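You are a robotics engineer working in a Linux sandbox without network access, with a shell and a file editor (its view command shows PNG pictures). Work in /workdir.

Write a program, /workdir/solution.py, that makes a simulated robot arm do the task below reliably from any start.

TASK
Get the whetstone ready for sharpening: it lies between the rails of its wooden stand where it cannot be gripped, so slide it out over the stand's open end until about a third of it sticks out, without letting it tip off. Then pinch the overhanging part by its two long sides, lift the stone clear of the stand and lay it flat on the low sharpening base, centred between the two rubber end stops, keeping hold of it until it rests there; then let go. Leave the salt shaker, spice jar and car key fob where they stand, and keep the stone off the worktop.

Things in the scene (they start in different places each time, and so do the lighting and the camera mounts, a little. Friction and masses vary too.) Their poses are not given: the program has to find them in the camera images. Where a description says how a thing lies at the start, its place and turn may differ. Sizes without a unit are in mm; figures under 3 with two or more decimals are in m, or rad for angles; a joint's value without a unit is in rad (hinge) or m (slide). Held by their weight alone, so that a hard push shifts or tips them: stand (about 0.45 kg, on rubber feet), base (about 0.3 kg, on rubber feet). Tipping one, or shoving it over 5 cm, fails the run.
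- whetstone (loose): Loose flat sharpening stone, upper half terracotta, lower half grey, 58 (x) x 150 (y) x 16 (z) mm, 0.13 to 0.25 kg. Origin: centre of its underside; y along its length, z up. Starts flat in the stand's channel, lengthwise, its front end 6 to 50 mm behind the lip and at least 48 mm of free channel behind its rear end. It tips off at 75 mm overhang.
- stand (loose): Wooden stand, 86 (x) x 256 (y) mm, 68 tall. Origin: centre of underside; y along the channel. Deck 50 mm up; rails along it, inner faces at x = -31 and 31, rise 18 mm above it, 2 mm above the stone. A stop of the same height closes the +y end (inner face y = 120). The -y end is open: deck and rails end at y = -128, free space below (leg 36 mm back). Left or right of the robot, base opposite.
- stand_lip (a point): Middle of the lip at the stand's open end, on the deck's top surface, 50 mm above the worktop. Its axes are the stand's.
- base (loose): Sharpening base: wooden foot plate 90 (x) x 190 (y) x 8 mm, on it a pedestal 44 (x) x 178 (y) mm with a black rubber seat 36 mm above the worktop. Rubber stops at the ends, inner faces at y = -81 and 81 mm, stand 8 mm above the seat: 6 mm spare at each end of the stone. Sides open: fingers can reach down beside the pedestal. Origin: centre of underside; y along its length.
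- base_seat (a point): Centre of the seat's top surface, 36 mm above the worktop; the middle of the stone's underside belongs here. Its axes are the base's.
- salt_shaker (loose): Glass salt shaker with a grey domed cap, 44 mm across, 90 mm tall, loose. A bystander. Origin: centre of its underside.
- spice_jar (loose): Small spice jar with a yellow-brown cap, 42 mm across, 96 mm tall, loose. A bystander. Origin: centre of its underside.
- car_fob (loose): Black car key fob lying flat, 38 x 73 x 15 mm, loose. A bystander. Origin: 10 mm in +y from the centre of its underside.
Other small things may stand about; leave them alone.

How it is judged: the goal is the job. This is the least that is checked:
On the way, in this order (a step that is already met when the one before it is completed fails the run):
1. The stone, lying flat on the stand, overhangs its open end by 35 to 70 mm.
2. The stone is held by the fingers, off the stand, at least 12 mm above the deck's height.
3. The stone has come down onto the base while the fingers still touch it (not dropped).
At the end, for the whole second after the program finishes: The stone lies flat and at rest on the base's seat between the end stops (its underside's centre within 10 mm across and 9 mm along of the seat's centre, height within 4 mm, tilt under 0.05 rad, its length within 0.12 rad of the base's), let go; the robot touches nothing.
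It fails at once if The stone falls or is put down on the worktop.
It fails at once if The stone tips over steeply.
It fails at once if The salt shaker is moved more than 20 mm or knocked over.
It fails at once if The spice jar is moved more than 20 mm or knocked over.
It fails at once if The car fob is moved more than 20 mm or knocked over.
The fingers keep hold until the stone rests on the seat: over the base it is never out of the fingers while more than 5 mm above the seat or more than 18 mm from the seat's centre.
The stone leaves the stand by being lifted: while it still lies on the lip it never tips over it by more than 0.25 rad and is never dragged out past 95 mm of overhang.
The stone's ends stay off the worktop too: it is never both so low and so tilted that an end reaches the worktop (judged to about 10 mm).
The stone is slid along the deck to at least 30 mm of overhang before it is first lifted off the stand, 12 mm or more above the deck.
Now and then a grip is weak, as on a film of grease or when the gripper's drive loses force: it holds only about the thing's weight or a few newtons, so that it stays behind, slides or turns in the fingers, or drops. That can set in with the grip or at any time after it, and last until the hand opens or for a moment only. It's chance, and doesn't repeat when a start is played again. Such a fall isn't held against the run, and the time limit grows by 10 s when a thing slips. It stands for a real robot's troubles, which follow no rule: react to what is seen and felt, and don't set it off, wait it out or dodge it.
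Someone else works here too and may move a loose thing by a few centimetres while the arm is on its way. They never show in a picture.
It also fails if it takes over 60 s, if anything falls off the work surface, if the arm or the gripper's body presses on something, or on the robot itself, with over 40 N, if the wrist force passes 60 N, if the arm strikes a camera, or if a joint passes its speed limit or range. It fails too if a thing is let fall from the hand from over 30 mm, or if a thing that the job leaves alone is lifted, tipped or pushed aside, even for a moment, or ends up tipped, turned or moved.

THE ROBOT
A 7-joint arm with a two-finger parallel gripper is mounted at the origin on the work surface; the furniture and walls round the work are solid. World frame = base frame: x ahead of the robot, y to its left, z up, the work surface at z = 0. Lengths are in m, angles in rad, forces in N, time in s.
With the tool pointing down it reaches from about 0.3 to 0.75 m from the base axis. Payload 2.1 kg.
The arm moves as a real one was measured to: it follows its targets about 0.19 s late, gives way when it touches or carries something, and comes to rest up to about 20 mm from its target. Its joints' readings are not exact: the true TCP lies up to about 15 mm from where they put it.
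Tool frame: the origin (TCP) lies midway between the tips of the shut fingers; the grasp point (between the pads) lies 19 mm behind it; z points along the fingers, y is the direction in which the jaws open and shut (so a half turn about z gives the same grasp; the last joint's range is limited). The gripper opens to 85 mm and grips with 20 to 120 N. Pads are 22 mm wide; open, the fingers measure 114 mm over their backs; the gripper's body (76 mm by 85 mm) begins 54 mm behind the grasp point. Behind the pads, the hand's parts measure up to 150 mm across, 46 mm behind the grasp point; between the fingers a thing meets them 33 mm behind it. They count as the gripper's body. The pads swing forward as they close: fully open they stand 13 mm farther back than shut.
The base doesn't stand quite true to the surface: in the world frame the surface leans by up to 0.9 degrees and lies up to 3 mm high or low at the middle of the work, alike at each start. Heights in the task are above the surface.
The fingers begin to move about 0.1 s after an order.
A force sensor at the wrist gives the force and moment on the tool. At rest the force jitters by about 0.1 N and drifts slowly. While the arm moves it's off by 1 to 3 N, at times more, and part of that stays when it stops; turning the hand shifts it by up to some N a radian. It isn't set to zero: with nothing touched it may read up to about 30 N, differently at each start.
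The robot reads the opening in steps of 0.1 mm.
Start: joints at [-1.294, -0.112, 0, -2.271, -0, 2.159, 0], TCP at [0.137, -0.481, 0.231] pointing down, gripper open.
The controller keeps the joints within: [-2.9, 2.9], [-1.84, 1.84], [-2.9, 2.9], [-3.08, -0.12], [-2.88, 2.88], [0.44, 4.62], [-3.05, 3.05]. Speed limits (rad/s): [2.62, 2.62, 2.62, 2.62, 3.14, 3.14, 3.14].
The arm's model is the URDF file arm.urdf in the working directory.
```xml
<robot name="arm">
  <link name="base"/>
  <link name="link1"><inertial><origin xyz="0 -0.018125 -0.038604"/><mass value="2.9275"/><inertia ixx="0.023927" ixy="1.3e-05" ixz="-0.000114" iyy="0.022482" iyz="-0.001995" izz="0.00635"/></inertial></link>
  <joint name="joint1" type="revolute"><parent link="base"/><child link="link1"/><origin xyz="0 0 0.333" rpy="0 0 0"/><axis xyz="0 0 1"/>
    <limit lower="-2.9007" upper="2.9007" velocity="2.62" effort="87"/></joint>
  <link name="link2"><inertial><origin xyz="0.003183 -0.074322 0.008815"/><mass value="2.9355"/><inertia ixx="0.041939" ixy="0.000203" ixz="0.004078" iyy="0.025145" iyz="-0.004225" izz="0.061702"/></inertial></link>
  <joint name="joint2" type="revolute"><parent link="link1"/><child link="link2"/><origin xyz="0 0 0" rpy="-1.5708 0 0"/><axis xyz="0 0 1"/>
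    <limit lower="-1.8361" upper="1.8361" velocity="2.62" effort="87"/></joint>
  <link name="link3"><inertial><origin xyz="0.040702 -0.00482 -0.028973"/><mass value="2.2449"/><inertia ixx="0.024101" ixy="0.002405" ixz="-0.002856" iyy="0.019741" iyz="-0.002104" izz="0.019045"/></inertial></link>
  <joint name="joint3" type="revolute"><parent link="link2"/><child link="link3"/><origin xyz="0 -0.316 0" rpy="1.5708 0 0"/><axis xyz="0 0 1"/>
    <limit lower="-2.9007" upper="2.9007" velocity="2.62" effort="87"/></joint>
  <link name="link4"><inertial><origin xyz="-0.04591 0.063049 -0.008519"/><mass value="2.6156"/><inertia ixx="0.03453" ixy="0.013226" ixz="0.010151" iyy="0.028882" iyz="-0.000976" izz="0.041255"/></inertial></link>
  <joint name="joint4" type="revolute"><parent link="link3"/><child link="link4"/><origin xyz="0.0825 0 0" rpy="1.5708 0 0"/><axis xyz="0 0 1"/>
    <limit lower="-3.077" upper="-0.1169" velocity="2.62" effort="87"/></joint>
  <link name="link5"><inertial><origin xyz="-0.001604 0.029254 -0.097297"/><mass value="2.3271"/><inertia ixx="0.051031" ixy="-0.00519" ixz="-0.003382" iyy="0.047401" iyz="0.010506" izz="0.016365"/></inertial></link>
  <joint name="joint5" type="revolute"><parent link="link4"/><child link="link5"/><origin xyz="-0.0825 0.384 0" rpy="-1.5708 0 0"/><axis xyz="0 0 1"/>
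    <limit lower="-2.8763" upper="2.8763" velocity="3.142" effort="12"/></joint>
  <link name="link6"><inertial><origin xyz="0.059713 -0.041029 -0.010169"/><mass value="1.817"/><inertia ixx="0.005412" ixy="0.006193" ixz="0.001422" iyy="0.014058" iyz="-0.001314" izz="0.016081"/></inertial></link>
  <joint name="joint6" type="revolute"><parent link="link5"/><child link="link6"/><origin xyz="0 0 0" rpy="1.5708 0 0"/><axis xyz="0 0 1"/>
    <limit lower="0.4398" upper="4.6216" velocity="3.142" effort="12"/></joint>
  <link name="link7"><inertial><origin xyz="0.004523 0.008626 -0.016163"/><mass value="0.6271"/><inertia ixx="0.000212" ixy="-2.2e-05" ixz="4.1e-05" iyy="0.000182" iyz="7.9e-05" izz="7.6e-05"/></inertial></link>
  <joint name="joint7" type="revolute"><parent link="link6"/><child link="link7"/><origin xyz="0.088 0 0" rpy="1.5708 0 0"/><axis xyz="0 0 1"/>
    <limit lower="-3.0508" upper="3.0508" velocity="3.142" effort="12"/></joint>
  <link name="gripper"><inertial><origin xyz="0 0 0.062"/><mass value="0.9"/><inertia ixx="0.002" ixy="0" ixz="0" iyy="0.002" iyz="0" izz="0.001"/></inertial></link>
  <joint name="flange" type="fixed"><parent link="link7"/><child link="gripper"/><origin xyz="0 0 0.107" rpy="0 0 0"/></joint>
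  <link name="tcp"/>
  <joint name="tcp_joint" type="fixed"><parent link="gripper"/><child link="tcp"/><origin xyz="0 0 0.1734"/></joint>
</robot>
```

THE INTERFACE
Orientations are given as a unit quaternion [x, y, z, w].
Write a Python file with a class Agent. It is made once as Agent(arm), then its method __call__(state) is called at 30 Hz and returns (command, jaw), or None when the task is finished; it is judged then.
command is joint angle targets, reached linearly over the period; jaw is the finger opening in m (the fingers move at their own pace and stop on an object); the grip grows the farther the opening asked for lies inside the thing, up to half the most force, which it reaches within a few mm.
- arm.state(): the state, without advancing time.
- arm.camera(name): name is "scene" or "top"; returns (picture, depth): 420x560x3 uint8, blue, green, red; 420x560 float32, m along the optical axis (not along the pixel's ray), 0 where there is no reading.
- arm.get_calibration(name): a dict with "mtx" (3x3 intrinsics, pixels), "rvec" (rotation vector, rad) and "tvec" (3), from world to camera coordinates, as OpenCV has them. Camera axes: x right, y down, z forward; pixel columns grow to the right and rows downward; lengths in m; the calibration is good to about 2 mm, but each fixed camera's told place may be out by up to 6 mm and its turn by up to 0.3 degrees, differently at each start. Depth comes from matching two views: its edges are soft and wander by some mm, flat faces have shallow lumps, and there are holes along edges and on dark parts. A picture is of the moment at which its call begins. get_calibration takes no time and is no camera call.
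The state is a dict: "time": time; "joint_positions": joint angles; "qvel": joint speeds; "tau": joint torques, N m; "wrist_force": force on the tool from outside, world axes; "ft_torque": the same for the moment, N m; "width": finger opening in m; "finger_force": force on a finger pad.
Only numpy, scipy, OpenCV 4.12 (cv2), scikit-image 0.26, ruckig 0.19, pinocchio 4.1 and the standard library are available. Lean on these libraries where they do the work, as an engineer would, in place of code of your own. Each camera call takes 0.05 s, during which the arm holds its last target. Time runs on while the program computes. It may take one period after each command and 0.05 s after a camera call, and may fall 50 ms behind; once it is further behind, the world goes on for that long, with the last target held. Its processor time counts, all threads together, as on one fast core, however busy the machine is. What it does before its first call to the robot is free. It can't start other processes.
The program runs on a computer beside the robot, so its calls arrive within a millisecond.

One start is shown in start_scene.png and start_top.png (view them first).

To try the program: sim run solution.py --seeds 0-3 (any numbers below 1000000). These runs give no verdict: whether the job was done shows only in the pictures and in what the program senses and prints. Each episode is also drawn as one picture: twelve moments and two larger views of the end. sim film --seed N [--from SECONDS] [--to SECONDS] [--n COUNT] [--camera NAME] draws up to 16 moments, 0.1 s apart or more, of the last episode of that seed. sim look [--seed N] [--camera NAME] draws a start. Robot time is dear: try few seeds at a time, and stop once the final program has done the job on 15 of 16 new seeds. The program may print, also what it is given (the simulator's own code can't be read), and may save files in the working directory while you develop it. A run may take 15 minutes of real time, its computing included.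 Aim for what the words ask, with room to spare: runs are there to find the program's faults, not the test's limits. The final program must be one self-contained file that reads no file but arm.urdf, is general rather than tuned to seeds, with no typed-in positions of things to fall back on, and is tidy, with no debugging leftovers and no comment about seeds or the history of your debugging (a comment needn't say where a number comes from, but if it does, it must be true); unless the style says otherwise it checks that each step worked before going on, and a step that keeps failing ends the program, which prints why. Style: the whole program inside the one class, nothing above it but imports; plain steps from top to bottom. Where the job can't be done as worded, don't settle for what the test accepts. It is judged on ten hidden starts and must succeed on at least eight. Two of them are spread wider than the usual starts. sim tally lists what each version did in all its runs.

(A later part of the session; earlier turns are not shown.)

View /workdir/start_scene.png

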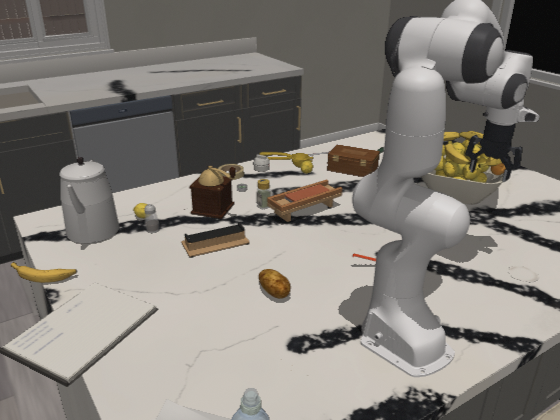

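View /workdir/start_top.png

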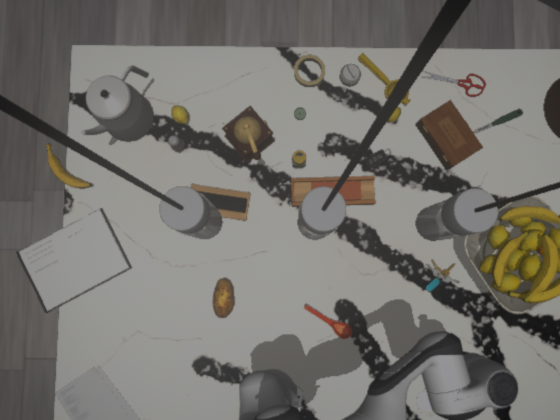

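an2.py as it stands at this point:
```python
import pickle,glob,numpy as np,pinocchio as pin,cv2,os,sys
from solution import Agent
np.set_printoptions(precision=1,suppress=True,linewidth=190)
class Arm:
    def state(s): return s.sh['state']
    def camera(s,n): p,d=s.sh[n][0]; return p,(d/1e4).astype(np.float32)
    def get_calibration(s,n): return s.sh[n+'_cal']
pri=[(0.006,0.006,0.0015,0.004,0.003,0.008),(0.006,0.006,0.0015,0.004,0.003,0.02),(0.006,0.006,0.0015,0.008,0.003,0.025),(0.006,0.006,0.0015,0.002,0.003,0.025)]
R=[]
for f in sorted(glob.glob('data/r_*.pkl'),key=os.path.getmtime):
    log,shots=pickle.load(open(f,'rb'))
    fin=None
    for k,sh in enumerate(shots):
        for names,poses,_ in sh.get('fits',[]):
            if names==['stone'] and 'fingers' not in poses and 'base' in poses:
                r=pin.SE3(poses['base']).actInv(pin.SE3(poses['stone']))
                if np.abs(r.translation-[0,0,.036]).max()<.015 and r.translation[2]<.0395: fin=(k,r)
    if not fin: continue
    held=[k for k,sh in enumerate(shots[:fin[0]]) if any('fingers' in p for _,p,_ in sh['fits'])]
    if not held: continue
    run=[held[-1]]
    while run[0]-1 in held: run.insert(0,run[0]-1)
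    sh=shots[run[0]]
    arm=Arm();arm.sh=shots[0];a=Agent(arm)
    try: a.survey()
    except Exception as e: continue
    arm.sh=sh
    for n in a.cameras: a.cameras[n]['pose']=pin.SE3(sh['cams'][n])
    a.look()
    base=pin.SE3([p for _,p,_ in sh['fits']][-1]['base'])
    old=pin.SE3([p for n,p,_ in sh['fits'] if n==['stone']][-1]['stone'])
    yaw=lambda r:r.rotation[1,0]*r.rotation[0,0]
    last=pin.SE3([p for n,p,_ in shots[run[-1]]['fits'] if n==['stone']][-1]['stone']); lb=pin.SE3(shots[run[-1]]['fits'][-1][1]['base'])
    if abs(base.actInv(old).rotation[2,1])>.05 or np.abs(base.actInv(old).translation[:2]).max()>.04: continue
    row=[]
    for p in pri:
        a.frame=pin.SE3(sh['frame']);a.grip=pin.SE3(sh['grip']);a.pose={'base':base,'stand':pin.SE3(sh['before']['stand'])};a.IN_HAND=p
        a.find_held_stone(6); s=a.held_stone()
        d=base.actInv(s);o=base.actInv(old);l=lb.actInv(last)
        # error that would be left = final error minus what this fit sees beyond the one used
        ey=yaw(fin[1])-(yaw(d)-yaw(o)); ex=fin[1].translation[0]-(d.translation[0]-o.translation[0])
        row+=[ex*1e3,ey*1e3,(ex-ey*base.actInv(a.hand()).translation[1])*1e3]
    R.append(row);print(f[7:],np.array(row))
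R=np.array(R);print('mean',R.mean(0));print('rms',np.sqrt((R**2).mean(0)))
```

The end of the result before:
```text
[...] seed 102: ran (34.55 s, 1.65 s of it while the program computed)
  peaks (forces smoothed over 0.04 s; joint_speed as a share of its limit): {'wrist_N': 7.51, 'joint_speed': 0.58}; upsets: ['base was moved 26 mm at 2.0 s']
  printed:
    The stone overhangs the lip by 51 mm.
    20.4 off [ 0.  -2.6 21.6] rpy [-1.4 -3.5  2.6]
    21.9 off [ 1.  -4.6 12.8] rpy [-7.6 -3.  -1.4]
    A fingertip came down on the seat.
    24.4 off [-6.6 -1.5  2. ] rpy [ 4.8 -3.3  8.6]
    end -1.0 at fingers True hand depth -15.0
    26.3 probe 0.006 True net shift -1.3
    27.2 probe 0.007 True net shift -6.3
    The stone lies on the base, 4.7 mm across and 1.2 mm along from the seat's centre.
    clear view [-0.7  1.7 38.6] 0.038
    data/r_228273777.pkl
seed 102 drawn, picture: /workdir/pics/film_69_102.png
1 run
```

```bash
cd /workdir && python3 - <<'EOF'
import pickle,numpy as np,cv2,pinocchio as pin
np.set_printoptions(precision=2,suppress=True,linewidth=170)
log,shots=pickle.load(open('data/r_228119613.pkl','rb'))
for st,h,g,j in log[::2]:
    if 12.5<st['time']<15.7: print(round(st['time'],2),h[:3,3]*1e3,np.array(st['wrist_force']),np.array(st['ft_torque']),round(st['width']*1e3,1),round(st['finger_force'],1))
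ims=[]
for sh in shots[1:5]:
  row=[]
  for n in ('scene','top'):
    t=sh['state']['time'];S=pin.SE3(shots[2]['fits'][-1][1]['stand'])
    P=pin.SE3(sh['cams'][n]);p=P.actInv(S.act(np.array([0,-.128,.05])));K=np.array(sh[n+'_cal']['mtx']);c=(K@p)[:2]/p[2]
    im=cv2.resize(cv2.getRectSubPix(sh[n][0][0],(130,70),tuple(map(float,c))),None,fx=5,fy=5,interpolation=cv2.INTER_CUBIC);cv2.putText(im,f'{t:.1f}',(5,25),0,.8,(0,255,0),2);row.append(im)
  ims.append(np.hstack(row)); print(t,[(n,(p[n[0]][:3,3]*1e3).round(1)) for n,p,_ in sh['fits']],sh['frame'][:3,3]*1e3)
cv2.imwrite('m.png',np.vstack(ims))
EOF
```

View /workdir/m.png

```text
12.71 [484.53  35.59  97.93] [ 5.65 -4.39 -0.77] [-0.03 -0.08  0.02] 72.3 0.0
12.78 [484.53  35.59  97.93] [ 5.65 -4.42 -1.01] [-0.04 -0.09  0.03] 81.2 0.0
12.84 [484.63  35.67  97.77] [ 5.95 -4.35 -0.17] [-0.01 -0.08  0.01] 84.9 0.0
12.91 [484.71  35.58  96.2 ] [ 6.4  -4.37  0.34] [ 0.   -0.1   0.01] 85.0 0.0
12.97 [484.41  35.07  92.45] [ 6.09 -4.61 -0.46] [-0.02 -0.09  0.03] 85.0 0.0
13.04 [483.95  34.46  86.99] [ 5.63 -4.39 -1.29] [-0.03 -0.06  0.03] 85.0 0.0
13.11 [483.77  34.08  80.98] [ 6.06 -4.54 -1.19] [-0.02 -0.07  0.03] 85.0 0.0
13.18 [483.91  33.99  75.55] [ 5.22 -4.36 -1.19] [-0.02 -0.07  0.03] 85.0 0.0
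13.24 [484.17  34.    71.57] [ 5.13 -4.02 -0.91] [-0.04 -0.08  0.03] 85.0 0.0
13.31 [484.33  33.97  69.41] [ 5.73 -4.07 -1.1 ] [-0.03 -0.1   0.03] 85.0 0.0
13.38 [484.41  33.98  68.96] [ 5.75 -4.   -1.02] [-0.02 -0.06  0.03] 85.0 0.0
13.44 [484.46  33.99  68.99] [ 5.98 -4.24 -0.98] [-0.02 -0.08  0.03] 85.0 0.0
13.51 [484.45  33.99  68.98] [ 5.79 -4.3  -0.86] [-0.04 -0.07  0.02] 85.0 0.0
13.57 [484.34  33.91  68.65] [ 5.54 -3.97 -0.37] [-0.03 -0.07  0.03] 85.0 0.0
13.64 [484.29  33.73  67.53] [ 5.67 -4.06 -0.34] [-0.03 -0.09  0.03] 85.0 0.0
13.71 [484.41  33.51  65.62] [ 5.6  -4.51 -0.49] [-0.02 -0.08  0.02] 85.0 0.0
13.78 [484.55  33.36  63.05] [ 5.67 -4.49 -0.63] [-0.04 -0.08  0.03] 85.0 0.0
13.84 [484.55  33.4   60.39] [ 5.46 -4.66 -1.03] [-0.01 -0.09  0.03] 85.0 0.0
13.91 [484.58  33.59  57.99] [ 5.96 -4.54 -0.44] [-0.02 -0.08  0.02] 85.0 0.0
13.97 [484.65  33.78  55.76] [ 6.52 -4.38 -0.55] [-0.03 -0.08  0.04] 85.0 0.0
14.04 [484.73  33.83  53.59] [ 6.27 -4.31 -1.03] [-0.02 -0.08  0.02] 85.0 0.0
14.11 [484.77  33.75  51.36] [ 6.49 -4.04 -0.82] [-0.03 -0.08  0.01] 85.0 0.0
14.18 [484.77  33.62  49.09] [ 5.75 -5.    0.45] [-0.16  0.03  0.04] 85.0 0.9
14.24 [484.77  33.34  47.2 ] [ 5.86 -5.26  2.04] [-0.28  0.15  0.09] 85.0 1.4
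14.31 [484.92  32.99  45.7 ] [ 5.33 -5.93  2.16] [-0.4   0.26  0.11] 85.0 1.7
14.38 [484.92  32.58  44.1 ] [ 5.14 -6.44  2.42] [-0.52  0.29  0.14] 85.0 1.8
14.44 [484.82  32.    42.1 ] [ 5.4  -7.21  2.46] [-0.67  0.33  0.17] 85.0 2.0
14.51 [484.7   31.31  39.6 ] [ 5.07 -7.33  2.23] [-0.84  0.34  0.2 ] 85.0 2.0
14.57 [484.52  30.58  36.66] [ 5.39 -7.52  1.03] [-0.87  0.25  0.2 ] 85.0 1.8
14.64 [484.33  30.07  33.7 ] [ 5.12 -7.14 -0.11] [-0.77  0.19  0.18] 85.0 1.5
14.71 [484.11  30.12  31.2 ] [ 4.85 -6.87 -0.76] [-0.67  0.11  0.16] 85.0 1.2
14.78 [483.74  30.81  29.38] [ 4.82 -7.05  0.65] [-0.66  0.21  0.16] 85.0 1.4
14.84 [483.52  31.77  28.72] [ 4.91 -6.42 -0.76] [-0.56  0.16  0.15] 85.0 1.1
14.91 [483.56  32.5   28.85] [ 5.3  -6.43 -0.39] [-0.55  0.05  0.14] 85.0 1.1
14.97 [483.57  32.62  28.88] [ 5.42 -6.9  -0.61] [-0.56  0.05  0.15] 85.0 1.1
15.04 [483.57  32.63  28.88] [ 5.42 -6.76 -0.31] [-0.58  0.04  0.14] 85.0 1.1
15.11 [483.57  32.63  28.88] [ 5.27 -6.65 -0.47] [-0.57  0.06  0.15] 85.0 1.1
15.18 [483.59  32.64  28.91] [ 4.41 -6.21 -0.51] [-0.47  0.24  0.12] 77.3 1.0
15.24 [483.59  32.63  28.91] [ 5.34 -5.93 -0.82] [-0.44  0.    0.1 ] 69.3 0.7
15.31 [483.58  32.67  29.02] [ 4.71 -6.65  0.82] [-0.56  0.25  0.13] 66.8 1.3
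15.38 [483.78  32.8   29.45] [ 4.51 -6.41  1.47] [-0.46  0.35  0.11] 64.8 1.2
15.44 [484.05  32.95  29.98] [ 4.75 -5.73  1.19] [-0.39  0.3   0.09] 62.6 1.0
15.51 [483.8   33.08  30.32] [ 4.38 -6.07  1.51] [-0.39  0.33  0.11] 60.5 1.1
15.57 [483.41  33.15  30.5 ] [ 4.19 -6.01  2.48] [-0.4   0.44  0.12] 58.4 1.3
15.64 [483.37  33.17  30.58] [ 4.69 -6.09  1.81] [-0.44  0.4   0.13] 56.2 1.4
4.6833 [(['stand'], array([481.9, 190.9,   7.2])), (['stand'], array([497.5, 186.4,  -2.5])), (['shut tips'], array([477.3, 258.8, 111.8]))] [ 0.02 -0.01 -3.37]
12.6083 [(['stand'], array([498.5, 184.8,  -3.8]))] [10.52 -4.52 12.79]
19.1083 [(['base'], array([ 531.7, -178.9,  -13.5])), (['base'], array([ 515.4, -170.9,   -2.5])), (['stand'], array([501.4, 194. ,  -2.6])), (['stand'], array([501.1, 194.4,  -2.3])), (['stone'], array([487.2,  84.4,  39. ])), (['stone'], array([488.4,   4.6,  23.9])), (['shut tips'], array([487.4,  36.6, 173.4]))] [ 9.22 -4.4  12.8 ]
25.2667 [(['base'], array([ 515.4, -169.8,   -3.1])), (['base'], array([ 514.9, -169.5,   -2.6]))] [ 5.66 -7.41  9.22]
```

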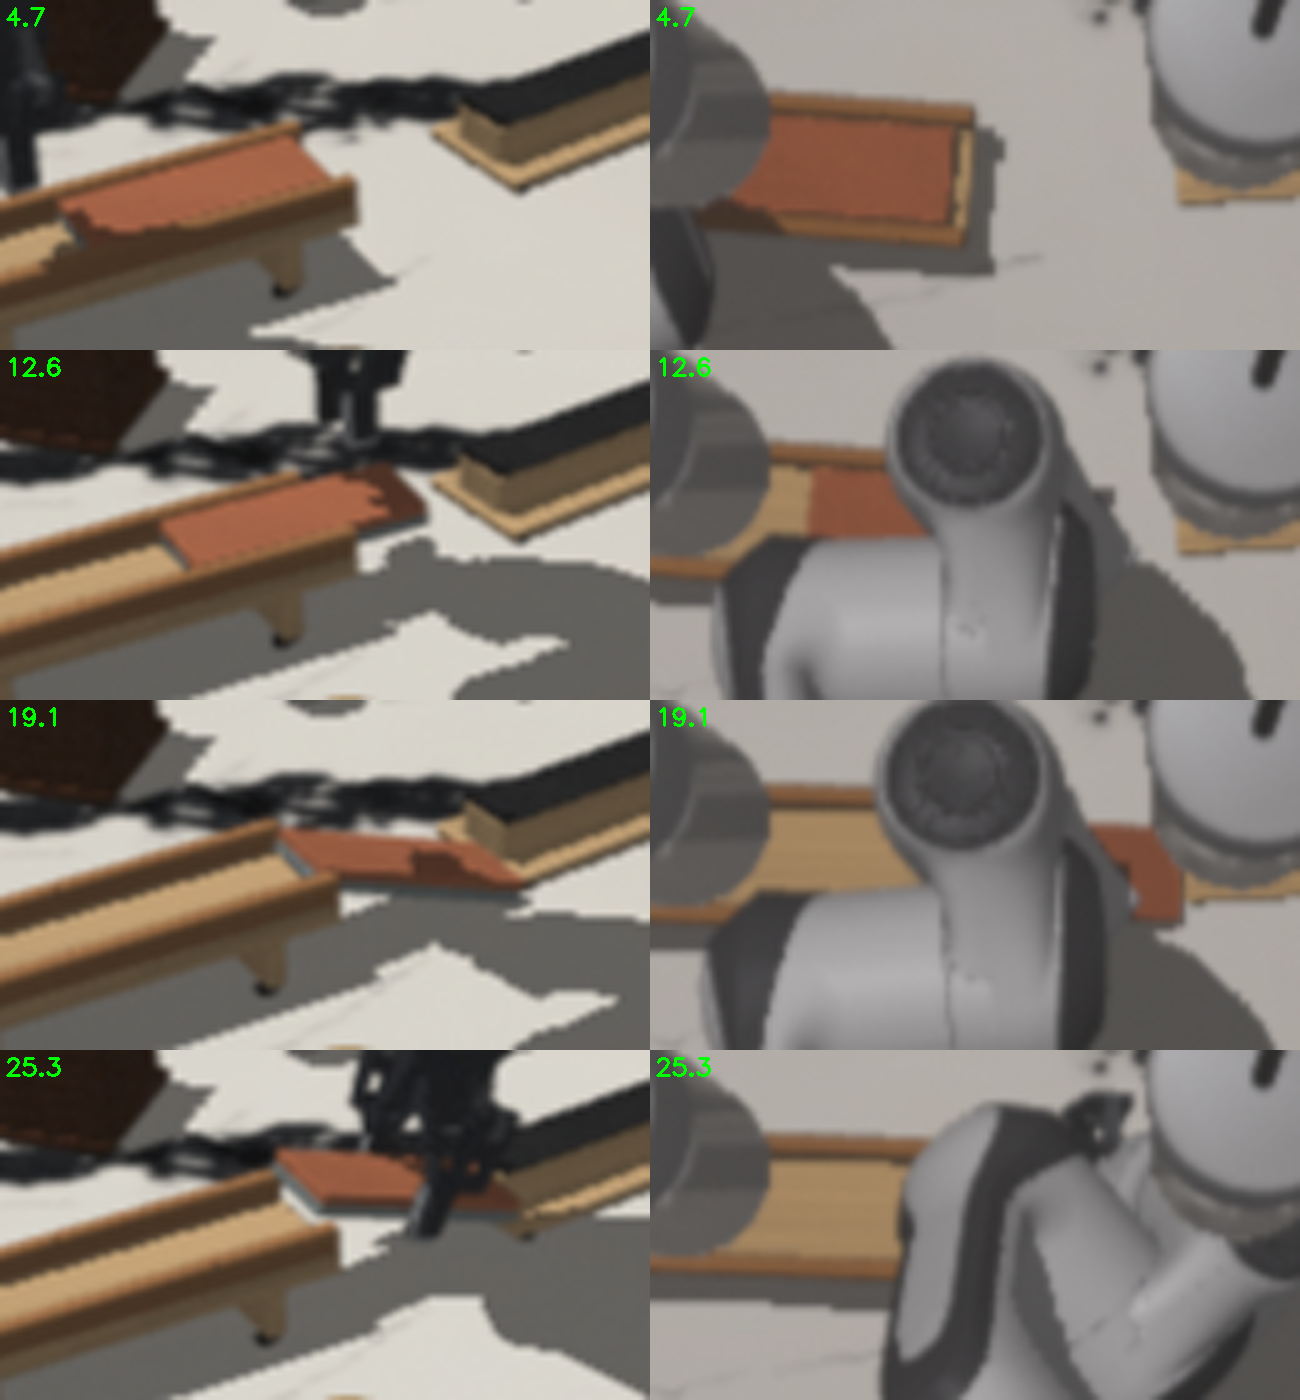

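```bash
cd /workdir && cat > an7.py <<'EOF'
exec(open('an2.py').read().split('pri=')[0])
model=pin.buildModelFromUrdf('arm.urdf');data=model.createData()
def fk(st):
    pin.framesForwardKinematics(model,data,np.array(st['joint_positions']));return data.oMf[model.getFrameId('tcp')].copy()
for f in sorted(glob.glob('data/r_*.pkl'),key=os.path.getmtime):
    log,shots=pickle.load(open(f,'rb'))
    if len(shots)<4: continue
    S=pin.SE3(shots[2]['fits'][-1][1]['stand']);ax=S.rotation[:,0]*np.sign(S.rotation[0,0])
    tips=[p['shut tips'] for n,p,_ in shots[1]['fits'] if n==['shut tips']]
    if not tips: continue
    off=tips[0][:3,3]-pin.SE3(shots[1]['frame']).actInv(fk(shots[1]['state'])).translation
    deck=(shots[1]['frame'][2,3]-shots[2]['frame'][2,3])-off[2]
    out=[]
    for i in range(1,len(log)-30):
        if log[i-1][3]>.08 and abs(log[i][3]-.072)<1e-4:
            out.append((round(log[i][0]['time']),round(1e3*(fk(log[i+27][0]).translation-fk(log[i][0]).translation)@ax,1)))
    early=max(l[0]['finger_force'] for l in log if shots[2]['state']['time']<l[0]['time']<shots[2]['state']['time']+2.2)
    print(f[7:16],S.translation[:2]*1e3,'tips',off*1e3,'deck %.1f'%(deck*1e3),'moved',*out,'padforce %.1f'%early,'width',round(shots[2]['state']['width']*1e3))
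EOF
python3 an7.py | sed 's/np.float64//g'
```

```text
224017257 [489.  182.6] tips [-12.9   7.5  -3.5] deck -4.4 moved (16, (-0.5)) padforce 0.0 width 85
224018845 [ 490.  -190.6] tips [ 3.1  9.  -3.8] deck -1.1 moved (15, (0.3)) padforce 0.0 width 85
224362506 [597.7  83.6] tips [-11.5   8.1  -2.4] deck -2.7 moved (15, (-0.5)) padforce 0.0 width 85
224368390 [444.2 100.7] tips [-5.1  3.4  6.1] deck -5.5 moved (14, (-1.0)) padforce 0.0 width 85
224369767 [ 542.5 -227.4] tips [-7.2  7.  -9.2] deck -2.8 moved (14, (0.0)) padforce 0.0 width 85
224371884 [ 434.  -188.2] tips [-6.9  9.  -3.3] deck -2.9 moved (15, (-0.1)) padforce 0.0 width 85
224768536 [ 577.5 -146.6] tips [-8.6  8.1 -1. ] deck -3.8 moved (14, (-1.0)) padforce 0.0 width 85
224771081 [584.2 107.5] tips [-14.9   7.4  -7.4] deck -3.6 moved (15, (-1.7)) padforce 0.0 width 85
224772849 [631.6 -98.1] tips [-4.2 15.5  0.5] deck -7.2 moved (14, (-0.2)) padforce 0.1 width 85
224773692 [ 495.2 -109.2] tips [-6.7  6.3  1.4] deck -3.7 moved (14, (0.1)) padforce 0.0 width 85
224966184 [ 547.4 -286.9] tips [-4.3 14.4 -8.6] deck -3.5 moved (15, (-0.1)) (24, (0.1)) padforce 0.0 width 58
225007647 [518.4 288.5] tips [-6.3  9.8 -6.6] deck 5.9 moved (16, (-1.1)) padforce 0.0 width 58
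225052436 [ 568.2 -204.1] tips [-5.7  4.7 -8.5] deck -4.1 moved (14, (-0.4)) padforce 0.0 width 58
225462220 [ 508.7 -254.9] tips [-11.9  20.3  -5.3] deck -2.4 moved (15, (-1.8)) padforce 0.0 width 58
225524941 [ 422.  -221.3] tips [-9.8  2.   3.4] deck -2.2 moved (15, (-0.6)) (33, (0.2)) padforce 0.0 width 58
225635707 [ 568.4 -204.2] tips [ -3.2   3.1 -10.5] deck -1.8 moved (15, (0.5)) padforce 0.0 width 58
225703668 [ 509.  -255.1] tips [-9.8 15.4 -4.6] deck -2.9 moved (15, (-0.4)) (32, (1.3)) padforce 0.0 width 58
225756381 [462.6 235.5] tips [-13.7   6.7   4.7] deck -0.7 moved (15, (0.3)) (26, (-0.6)) padforce 0.0 width 58
225957068 [ 559.  -245.2] tips [ -3.2   3.1 -10.5] deck -1.8 moved (15, (0.1)) (31, (2.0)) padforce 0.0 width 58
226041552 [ 526.9 -139.2] tips [-13.1   6.9 -12.6] deck -3.4 moved (15, (-1.2)) (27, (1.4)) (35, (2.8)) padforce 0.0 width 58
226099741 [596.6 261.8] tips [-15.7   4.2  -5.2] deck -2.5 moved (15, (-1.1)) (24, (0.0)) padforce 0.0 width 58
226267549 [513.6 -68.2] tips [-9.6 12.  -3.6] deck -3.6 moved (15, (-0.6)) (35, (0.1)) padforce 0.0 width 58
226333530 [550.   35.2] tips [-17.1   0.8   0.1] deck 0.2 moved (20, (-0.4)) (27, (1.0)) padforce 0.0 width 0
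226426738 [ 500.4 -162.3] tips [-11.9   9.8  -8.2] deck -2.3 moved (15, (-0.5)) (26, (1.0)) (42, (0.1)) padforce 0.0 width 58
226513268 [ 494.9 -109.1] tips [-7.4  3.9 -5.5] deck 4.1 moved (15, (0.1)) (26, (0.6)) (42, (0.9)) padforce 0.0 width 58
226682460 [513.9 -68.3] tips [-8.8 10.9 -4.8] deck -2.4 moved (15, (-0.5)) padforce 0.0 width 58
226738583 [550.   35.6] tips [-10.2  -3.8 -14.5] deck 1.9 moved (15, (0.3)) padforce 0.0 width 58
227032790 [617.8 -85.9] tips [-5.5 20.  -4.3] deck -2.5 moved (15, (-2.6)) padforce 0.0 width 58
227034992 [499.  184.4] tips [ -9.9   4.7 -11.8] deck -4.2 moved (20, (-0.8)) padforce 2.0 width 58
227040173 [ 431.4 -164.2] tips [-3.6 -3.  -5.4] deck 0.7 moved (15, (-1.1)) (22, (-0.2)) padforce 0.0 width 58
227268621 [617.9 -85.9] tips [-4.9 17.9 -6.8] deck -1.8 moved (15, (-3.0)) padforce 0.0 width 58
227287257 [498.2 184.8] tips [ -9.2   4.1 -12.8] deck -3.5 moved (15, (-2.2)) padforce 0.2 width 58
227470431 [498.8 184.6] tips [ -8.    3.8 -13.6] deck -2.2 moved (15, (-0.7)) padforce 0.0 width 58
227517247 [617.9 -85.8] tips [-4.  18.6 -7.3] deck 0.1 moved (15, (-2.9)) padforce 0.0 width 58
227532851 [498.8 184.6] tips [ -8.    3.8 -13.6] deck -2.2 moved (15, (-0.7)) (30, (1.0)) (49, (1.5)) padforce 0.0 width 58
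227625021 [617.9 -85.9] tips [-5.5 20.  -4.3] deck -2.5 moved (15, (-2.0)) padforce 0.0 width 58
227640022 [498.8 184.6] tips [ -8.    3.8 -13.6] deck -2.2 moved (15, (-0.7)) (38, (0.9)) padforce 0.0 width 58
227696841 [496.6 231.5] tips [-11.    5.6  -0.4] deck -2.9 moved (15, (-1.0)) padforce 0.0 width 58
227705716 [605.3 152.3] tips [-14.2  10.5 -12.5] deck 6.2 moved (15, (0.0)) (23, (1.2)) padforce 0.0 width 58
227902870 [605.3 152.3] tips [-17.4  10.4 -11.9] deck 5.6 moved (15, (-0.3)) padforce 0.0 width 58
227959575 [499.2 184.3] tips [ -8.8   3.7 -12. ] deck -4.2 moved (15, (-1.5)) padforce 0.7 width 58
228015468 [ 431.4 -164.2] tips [-3.6 -2.1 -5.2] deck 0.5 moved (15, (-0.3)) padforce 0.0 width 58
228119613 [498.5 184.8] tips [-10.4   4.4 -11.2] deck -4.9 moved (15, (-0.6)) (23, (0.1)) (33, (0.1)) padforce 2.1 width 58
228177918 [557.1  81.6] tips [ -2.6   3.2 -13.7] deck 4.0 moved (15, (0.0)) padforce 0.0 width 58
228180480 [616.8 138.4] tips [-14.8   2.7  -5.8] deck -3.7 moved (15, (0.2)) (23, (0.1)) padforce 0.0 width 58
228199796 [531.6 -68.9] tips [-4.4  7.1 -3.1] deck 1.7 moved (15, (0.2)) (34, (-1.5)) padforce 0.0 width 58
228273777 [498.5 184.7] tips [ -9.6   4.1 -11.5] deck -4.8 moved (15, (-1.6)) padforce 1.5 width 58
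```

```bash
cd /workdir && python3 - <<'EOF'
s=open('an7.py').read()
s=s.replace("out.append((round(log[i][0]['time']),round(1e3*(fk(log[i+27][0]).translation-fk(log[i][0]).translation)@ax,1)))",
"""j=next((j for j in range(i,i+28) if log[j][0]['finger_force']>.25),i+27);m=np.mean([log[k][0]['ft_torque'] for k in range(j,j+3)],0)-np.mean([log[k][0]['ft_torque'] for k in range(i-5,i)],0)
            sg=np.sign(np.array([m[1],-m[0],0])@ax)
            out.append((round(log[i][0]['time']),float(round(sg*(log[j][0]['width']*1e3-58)/2,1))))""").replace("'moved'","'hand really at +x by'")
exec(s)
EOF
```

```text
224017257 [489.  182.6] tips [-12.9   7.5  -3.5] deck -4.4 hand really at +x by (16, 2.4) padforce 0.0 width 85
224018845 [ 490.  -190.6] tips [ 3.1  9.  -3.8] deck -1.1 hand really at +x by (15, 0.0) padforce 0.0 width 85
224362506 [597.7  83.6] tips [-11.5   8.1  -2.4] deck -2.7 hand really at +x by (15, 1.8) padforce 0.0 width 85
224368390 [444.2 100.7] tips [-5.1  3.4  6.1] deck -5.5 hand really at +x by (14, 0.7) padforce 0.0 width 85
224369767 [ 542.5 -227.4] tips [-7.2  7.  -9.2] deck -2.8 hand really at +x by (14, -0.2) padforce 0.0 width 85
224371884 [ 434.  -188.2] tips [-6.9  9.  -3.3] deck -2.9 hand really at +x by (15, 0.2) padforce 0.0 width 85
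224768536 [ 577.5 -146.6] tips [-8.6  8.1 -1. ] deck -3.8 hand really at +x by (14, 3.9) padforce 0.0 width 85
224771081 [584.2 107.5] tips [-14.9   7.4  -7.4] deck -3.6 hand really at +x by (15, 3.9) padforce 0.0 width 85
224772849 [631.6 -98.1] tips [-4.2 15.5  0.5] deck -7.2 hand really at +x by (14, 9.6) padforce 0.1 width 85
224773692 [ 495.2 -109.2] tips [-6.7  6.3  1.4] deck -3.7 hand really at +x by (14, -0.2) padforce 0.0 width 85
224966184 [ 547.4 -286.9] tips [-4.3 14.4 -8.6] deck -3.5 hand really at +x by (15, 0.7) (24, 0.2) padforce 0.0 width 58
225007647 [518.4 288.5] tips [-6.3  9.8 -6.6] deck 5.9 hand really at +x by (16, 2.3) padforce 0.0 width 58
225052436 [ 568.2 -204.1] tips [-5.7  4.7 -8.5] deck -4.1 hand really at +x by (14, 0.7) padforce 0.0 width 58
225462220 [ 508.7 -254.9] tips [-11.9  20.3  -5.3] deck -2.4 hand really at +x by (15, 5.7) padforce 0.0 width 58
225524941 [ 422.  -221.3] tips [-9.8  2.   3.4] deck -2.2 hand really at +x by (15, 2.8) (33, 0.2) padforce 0.0 width 58
225635707 [ 568.4 -204.2] tips [ -3.2   3.1 -10.5] deck -1.8 hand really at +x by (15, -0.2) padforce 0.0 width 58
225703668 [ 509.  -255.1] tips [-9.8 15.4 -4.6] deck -2.9 hand really at +x by (15, 2.3) (32, 0.7) padforce 0.0 width 58
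225756381 [462.6 235.5] tips [-13.7   6.7   4.7] deck -0.7 hand really at +x by (15, 0.2) (26, 2.8) padforce 0.0 width 58
225957068 [ 559.  -245.2] tips [ -3.2   3.1 -10.5] deck -1.8 hand really at +x by (15, 0.2) (31, -1.8) padforce 0.0 width 58
226041552 [ 526.9 -139.2] tips [-13.1   6.9 -12.6] deck -3.4 hand really at +x by (15, 5.7) (27, -2.8) (35, -3.9) padforce 0.0 width 58
226099741 [596.6 261.8] tips [-15.7   4.2  -5.2] deck -2.5 hand really at +x by (15, 2.3) (24, 0.2) padforce 0.0 width 58
226267549 [513.6 -68.2] tips [-9.6 12.  -3.6] deck -3.6 hand really at +x by (15, 3.4) (35, 0.2) padforce 0.0 width 58
226333530 [550.   35.2] tips [-17.1   0.8   0.1] deck 0.2 hand really at +x by (20, 0.2) (27, -1.2) padforce 0.0 width 0
226426738 [ 500.4 -162.3] tips [-11.9   9.8  -8.2] deck -2.3 hand really at +x by (15, 2.8) (26, 0.2) (42, 0.2) padforce 0.0 width 58
226513268 [ 494.9 -109.1] tips [-7.4  3.9 -5.5] deck 4.1 hand really at +x by (15, -0.2) (26, 0.2) (42, -2.3) padforce 0.0 width 58
226682460 [513.9 -68.3] tips [-8.8 10.9 -4.8] deck -2.4 hand really at +x by (15, 3.4) padforce 0.0 width 58
226738583 [550.   35.6] tips [-10.2  -3.8 -14.5] deck 1.9 hand really at +x by (15, 0.2) padforce 0.0 width 58
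227032790 [617.8 -85.9] tips [-5.5 20.  -4.3] deck -2.5 hand really at +x by (15, 5.7) padforce 0.0 width 58
227034992 [499.  184.4] tips [ -9.9   4.7 -11.8] deck -4.2 hand really at +x by (20, 2.8) padforce 2.0 width 58
227040173 [ 431.4 -164.2] tips [-3.6 -3.  -5.4] deck 0.7 hand really at +x by (15, 2.8) (22, 0.7) padforce 0.0 width 58
227268621 [617.9 -85.9] tips [-4.9 17.9 -6.8] deck -1.8 hand really at +x by (15, 7.4) padforce 0.0 width 58
227287257 [498.2 184.8] tips [ -9.2   4.1 -12.8] deck -3.5 hand really at +x by (15, 11.8) padforce 0.2 width 58
227470431 [498.8 184.6] tips [ -8.    3.8 -13.6] deck -2.2 hand really at +x by (15, 7.4) padforce 0.0 width 58
227517247 [617.9 -85.8] tips [-4.  18.6 -7.3] deck 0.1 hand really at +x by (15, 5.7) padforce 0.0 width 58
227532851 [498.8 184.6] tips [ -8.    3.8 -13.6] deck -2.2 hand really at +x by (15, 7.4) (30, -1.8) (49, -3.9) padforce 0.0 width 58
227625021 [617.9 -85.9] tips [-5.5 20.  -4.3] deck -2.5 hand really at +x by (15, 5.7) padforce 0.0 width 58
227640022 [498.8 184.6] tips [ -8.    3.8 -13.6] deck -2.2 hand really at +x by (15, 5.7) (38, -5.0) padforce 0.0 width 58
227696841 [496.6 231.5] tips [-11.    5.6  -0.4] deck -2.9 hand really at +x by (15, 1.8) padforce 0.0 width 58
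227705716 [605.3 152.3] tips [-14.2  10.5 -12.5] deck 6.2 hand really at +x by (15, 0.2) (23, -1.3) padforce 0.0 width 58
227902870 [605.3 152.3] tips [-17.4  10.4 -11.9] deck 5.6 hand really at +x by (15, 2.3) padforce 0.0 width 58
227959575 [499.2 184.3] tips [ -8.8   3.7 -12. ] deck -4.2 hand really at +x by (15, 7.4) padforce 0.7 width 58
228015468 [ 431.4 -164.2] tips [-3.6 -2.1 -5.2] deck 0.5 hand really at +x by (15, 2.8) padforce 0.0 width 58
228119613 [498.5 184.8] tips [-10.4   4.4 -11.2] deck -4.9 hand really at +x by (15, -13.5) (23, 0.2) (33, 2.8) padforce 2.1 width 58
228177918 [557.1  81.6] tips [ -2.6   3.2 -13.7] deck 4.0 hand really at +x by (15, 2.3) padforce 0.0 width 58
228180480 [616.8 138.4] tips [-14.8   2.7  -5.8] deck -3.7 hand really at +x by (15, 0.2) (23, -0.2) padforce 0.0 width 58
228199796 [531.6 -68.9] tips [-4.4  7.1 -3.1] deck 1.7 hand really at +x by (15, 0.2) (34, 4.4) padforce 0.0 width 58
228273777 [498.5 184.7] tips [ -9.6   4.1 -11.5] deck -4.8 hand really at +x by (15, 11.8) padforce 1.5 width 58
```

```bash
cd /workdir && cat > an8.py <<'EOF'
exec(open('an7.py').read().split('for f in')[0])
R=[]
for f in sorted(glob.glob('data/r_*.pkl'),key=os.path.getmtime):
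    log,shots=pickle.load(open(f,'rb'))
    if len(shots)<4 or shots[2]['state']['width']<.01: continue
    S=pin.SE3(shots[2]['fits'][-1][1]['stand']);ax=S.rotation[:,0]*np.sign(S.rotation[0,0])
    i=next(i for i in range(1,len(log)-30) if log[i-1][3]>.08 and abs(log[i][3]-.072)<1e-4)
    j=next((j for j in range(i,i+28) if log[j][0]['finger_force']>.25),i+27);m=np.mean([log[k][0]['ft_torque'] for k in range(j,j+3)],0)-np.mean([log[k][0]['ft_torque'] for k in range(i-5,i)],0)
    err=np.sign(np.array([m[1],-m[0],0])@ax)*(log[j][0]['width']*1e3-58)/2
    if max(l[0]['finger_force'] for l in log if 0<l[0]['time']-shots[2]['state']['time']<2.2)>1: err=13.5
    for z in shots[:2]:
        if z['scene'][0][1].dtype!=np.uint16:
            for n in ("scene","top"): z[n]=[(z[n][0][0],z[n][0][1].astype(np.float32)*1e4)]
    arm=Arm();arm.sh=shots[0];a=Agent(arm);a.survey();sh=arm.sh=shots[1]
    for n in a.cameras: a.cameras[n]['pose']=pin.SE3(sh['cams'][n])
    a.look();a.find_stone_in_channel();a.frame=pin.SE3(shots[2]['frame']);h0=a.hand().translation
    tip=[p['shut tips'] for n,p,_ in sh['fits'] if n==['shut tips']][0][:3,3];deck=h0[2]-tip[2]
    sight=h0-a.cameras['scene']['pose'].translation
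    a.find_fingertips(True);d=(a.hand().translation-h0)*1e3
    R.append([err,deck*1e3,deck*1e3*sight@ax/sight[2],d@ax,d[2]]);print(f[7:16],S.translation[:2]*1e3,np.array(R[-1]))
R=np.array(R);print(R.mean(0),R.std(0))
for k in(2,3): print(np.polyfit(R[:,k],R[:,0],1).round(2).tolist(),(R[:,0]-R[:,k]).mean(),(R[:,0]-R[:,k]).std(),(R[:,0]-R[:,k]).min(),(R[:,0]-R[:,k]).max())
EOF
python3 an8.py
```

```text
224017257 [489.  182.6] [ 2.4 -4.5  7.5 -3.2 -1. ]
224018845 [ 490.  -190.6] [ 0.  -1.1  1.9 -2.6 -0.9]
224362506 [597.7  83.6] [ 1.8 -2.8  5.4 -2.3  1.4]
224368390 [444.2 100.7] [ 0.7 -5.5  7.6 -0.1  3.3]
224369767 [ 542.5 -227.4] [-0.2 -2.9  5.6 -2.9  1.5]
224371884 [ 434.  -188.2] [ 0.2 -3.   4.  -0.1  0.6]
224768536 [ 577.5 -146.6] [ 3.9 -3.8  7.   4.   2.6]
224771081 [584.2 107.5] [ 3.9 -3.7  6.8 -0.4  0.5]
224772849 [631.6 -98.1] [ 9.6 -7.3 11.3  2.4  2.7]
224773692 [ 495.2 -109.2] [-0.2 -3.7  6.4  1.2 -1.5]
224966184 [ 547.4 -286.9] [ 0.7 -3.6  6.3  1.2  1.8]
225007647 [518.4 288.5] [ 2.3  5.8 -9.8 -3.5 -3.1]
225052436 [ 568.2 -204.1] [ 0.7 -4.2  7.7  1.1  3.8]
225462220 [ 508.7 -254.9] [ 5.7 -2.5  4.6  1.   1.4]
225524941 [ 422.  -221.3] [ 2.8 -2.2  3.4  0.9  2.3]
225635707 [ 568.4 -204.2] [-0.2 -1.8  3.4  0.9  0.5]
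225703668 [ 509.  -255.1] [ 2.3 -3.   5.6  4.   1. ]
225756381 [462.6 235.5] [ 0.2 -0.7  1.2  0.6  1.1]
225957068 [ 559.  -245.2] [ 0.2 -1.8  3.4  0.9  0.5]
226041552 [ 526.9 -139.2] [ 5.7 -3.5  5.4  0.7  1.2]
226099741 [596.6 261.8] [ 2.3 -2.6  4.7 -3.   3.7]
226267549 [513.6 -68.2] [ 3.4 -3.6  6.   1.2  1.9]
226426738 [ 500.4 -162.3] [ 2.8 -2.4  4.2  1.3  1.8]
226513268 [ 494.9 -109.1] [-0.2  4.1 -7.1 -2.6 -2.1]
226682460 [513.9 -68.3] [ 3.4 -2.5  4.1  1.4  1.5]
226738583 [550.   35.6] [ 0.2  1.8 -3.1 -1.5 -1. ]
227032790 [617.8 -85.9] [ 5.7 -2.6  4.2  1.2  1.4]
227034992 [499.  184.4] [13.5 -4.3  7.   2.2  2.2]
227040173 [ 431.4 -164.2] [ 2.8  0.7 -0.9 -0.3 -0.1]
227268621 [617.9 -85.9] [ 7.4 -1.8  3.   1.5  0.6]
227287257 [498.2 184.8] [11.8 -3.6  5.8  1.8  1.9]
227470431 [498.8 184.6] [ 7.4 -2.3  3.8  1.4  1.3]
227517247 [617.9 -85.8] [ 5.7  0.1 -0.1  0.   0.1]
227532851 [498.8 184.6] [ 7.4 -2.3  3.8  1.4  1.3]
227625021 [617.9 -85.9] [ 5.7 -2.6  4.2  1.2  1.4]
227640022 [498.8 184.6] [ 5.7 -2.3  3.8  1.4  1.3]
227696841 [496.6 231.5] [ 1.8 -2.9  4.6  1.9  1.3]
227705716 [605.3 152.3] [  0.2   6.1 -11.2  -2.6  -3.6]
227902870 [605.3 152.3] [  2.3   5.5 -10.1  -2.1  -2.5]
227959575 [499.2 184.3] [ 7.4 -4.4  7.   2.6  2.1]
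228015468 [ 431.4 -164.2] [ 2.8  0.5 -0.6 -0.3 -0.2]
228119613 [498.5 184.8] [13.5 -5.   8.1  2.8  2.3]
228177918 [557.1  81.6] [ 2.3  4.  -6.1 -1.4  0.1]
228180480 [616.8 138.4] [ 0.2 -3.8  6.8 -1.3  3.6]
228199796 [531.6 -68.9] [ 0.2  1.6 -2.6 -2.9  1.1]
228273777 [498.5 184.7] [13.5 -4.9  7.9  2.7  2.9]
[ 3.7 -1.9  3.1  0.3  1. ] [3.8 3.  5.1 2.  1.7]
[0.28, 2.85] 0.6367664566737036 5.0779843079749085 -7.050020691244772 12.380779931615237
[1.08, 3.45] 3.469707745991897 3.1933879690015505 -1.7360006589072023 11.288835989380843
```

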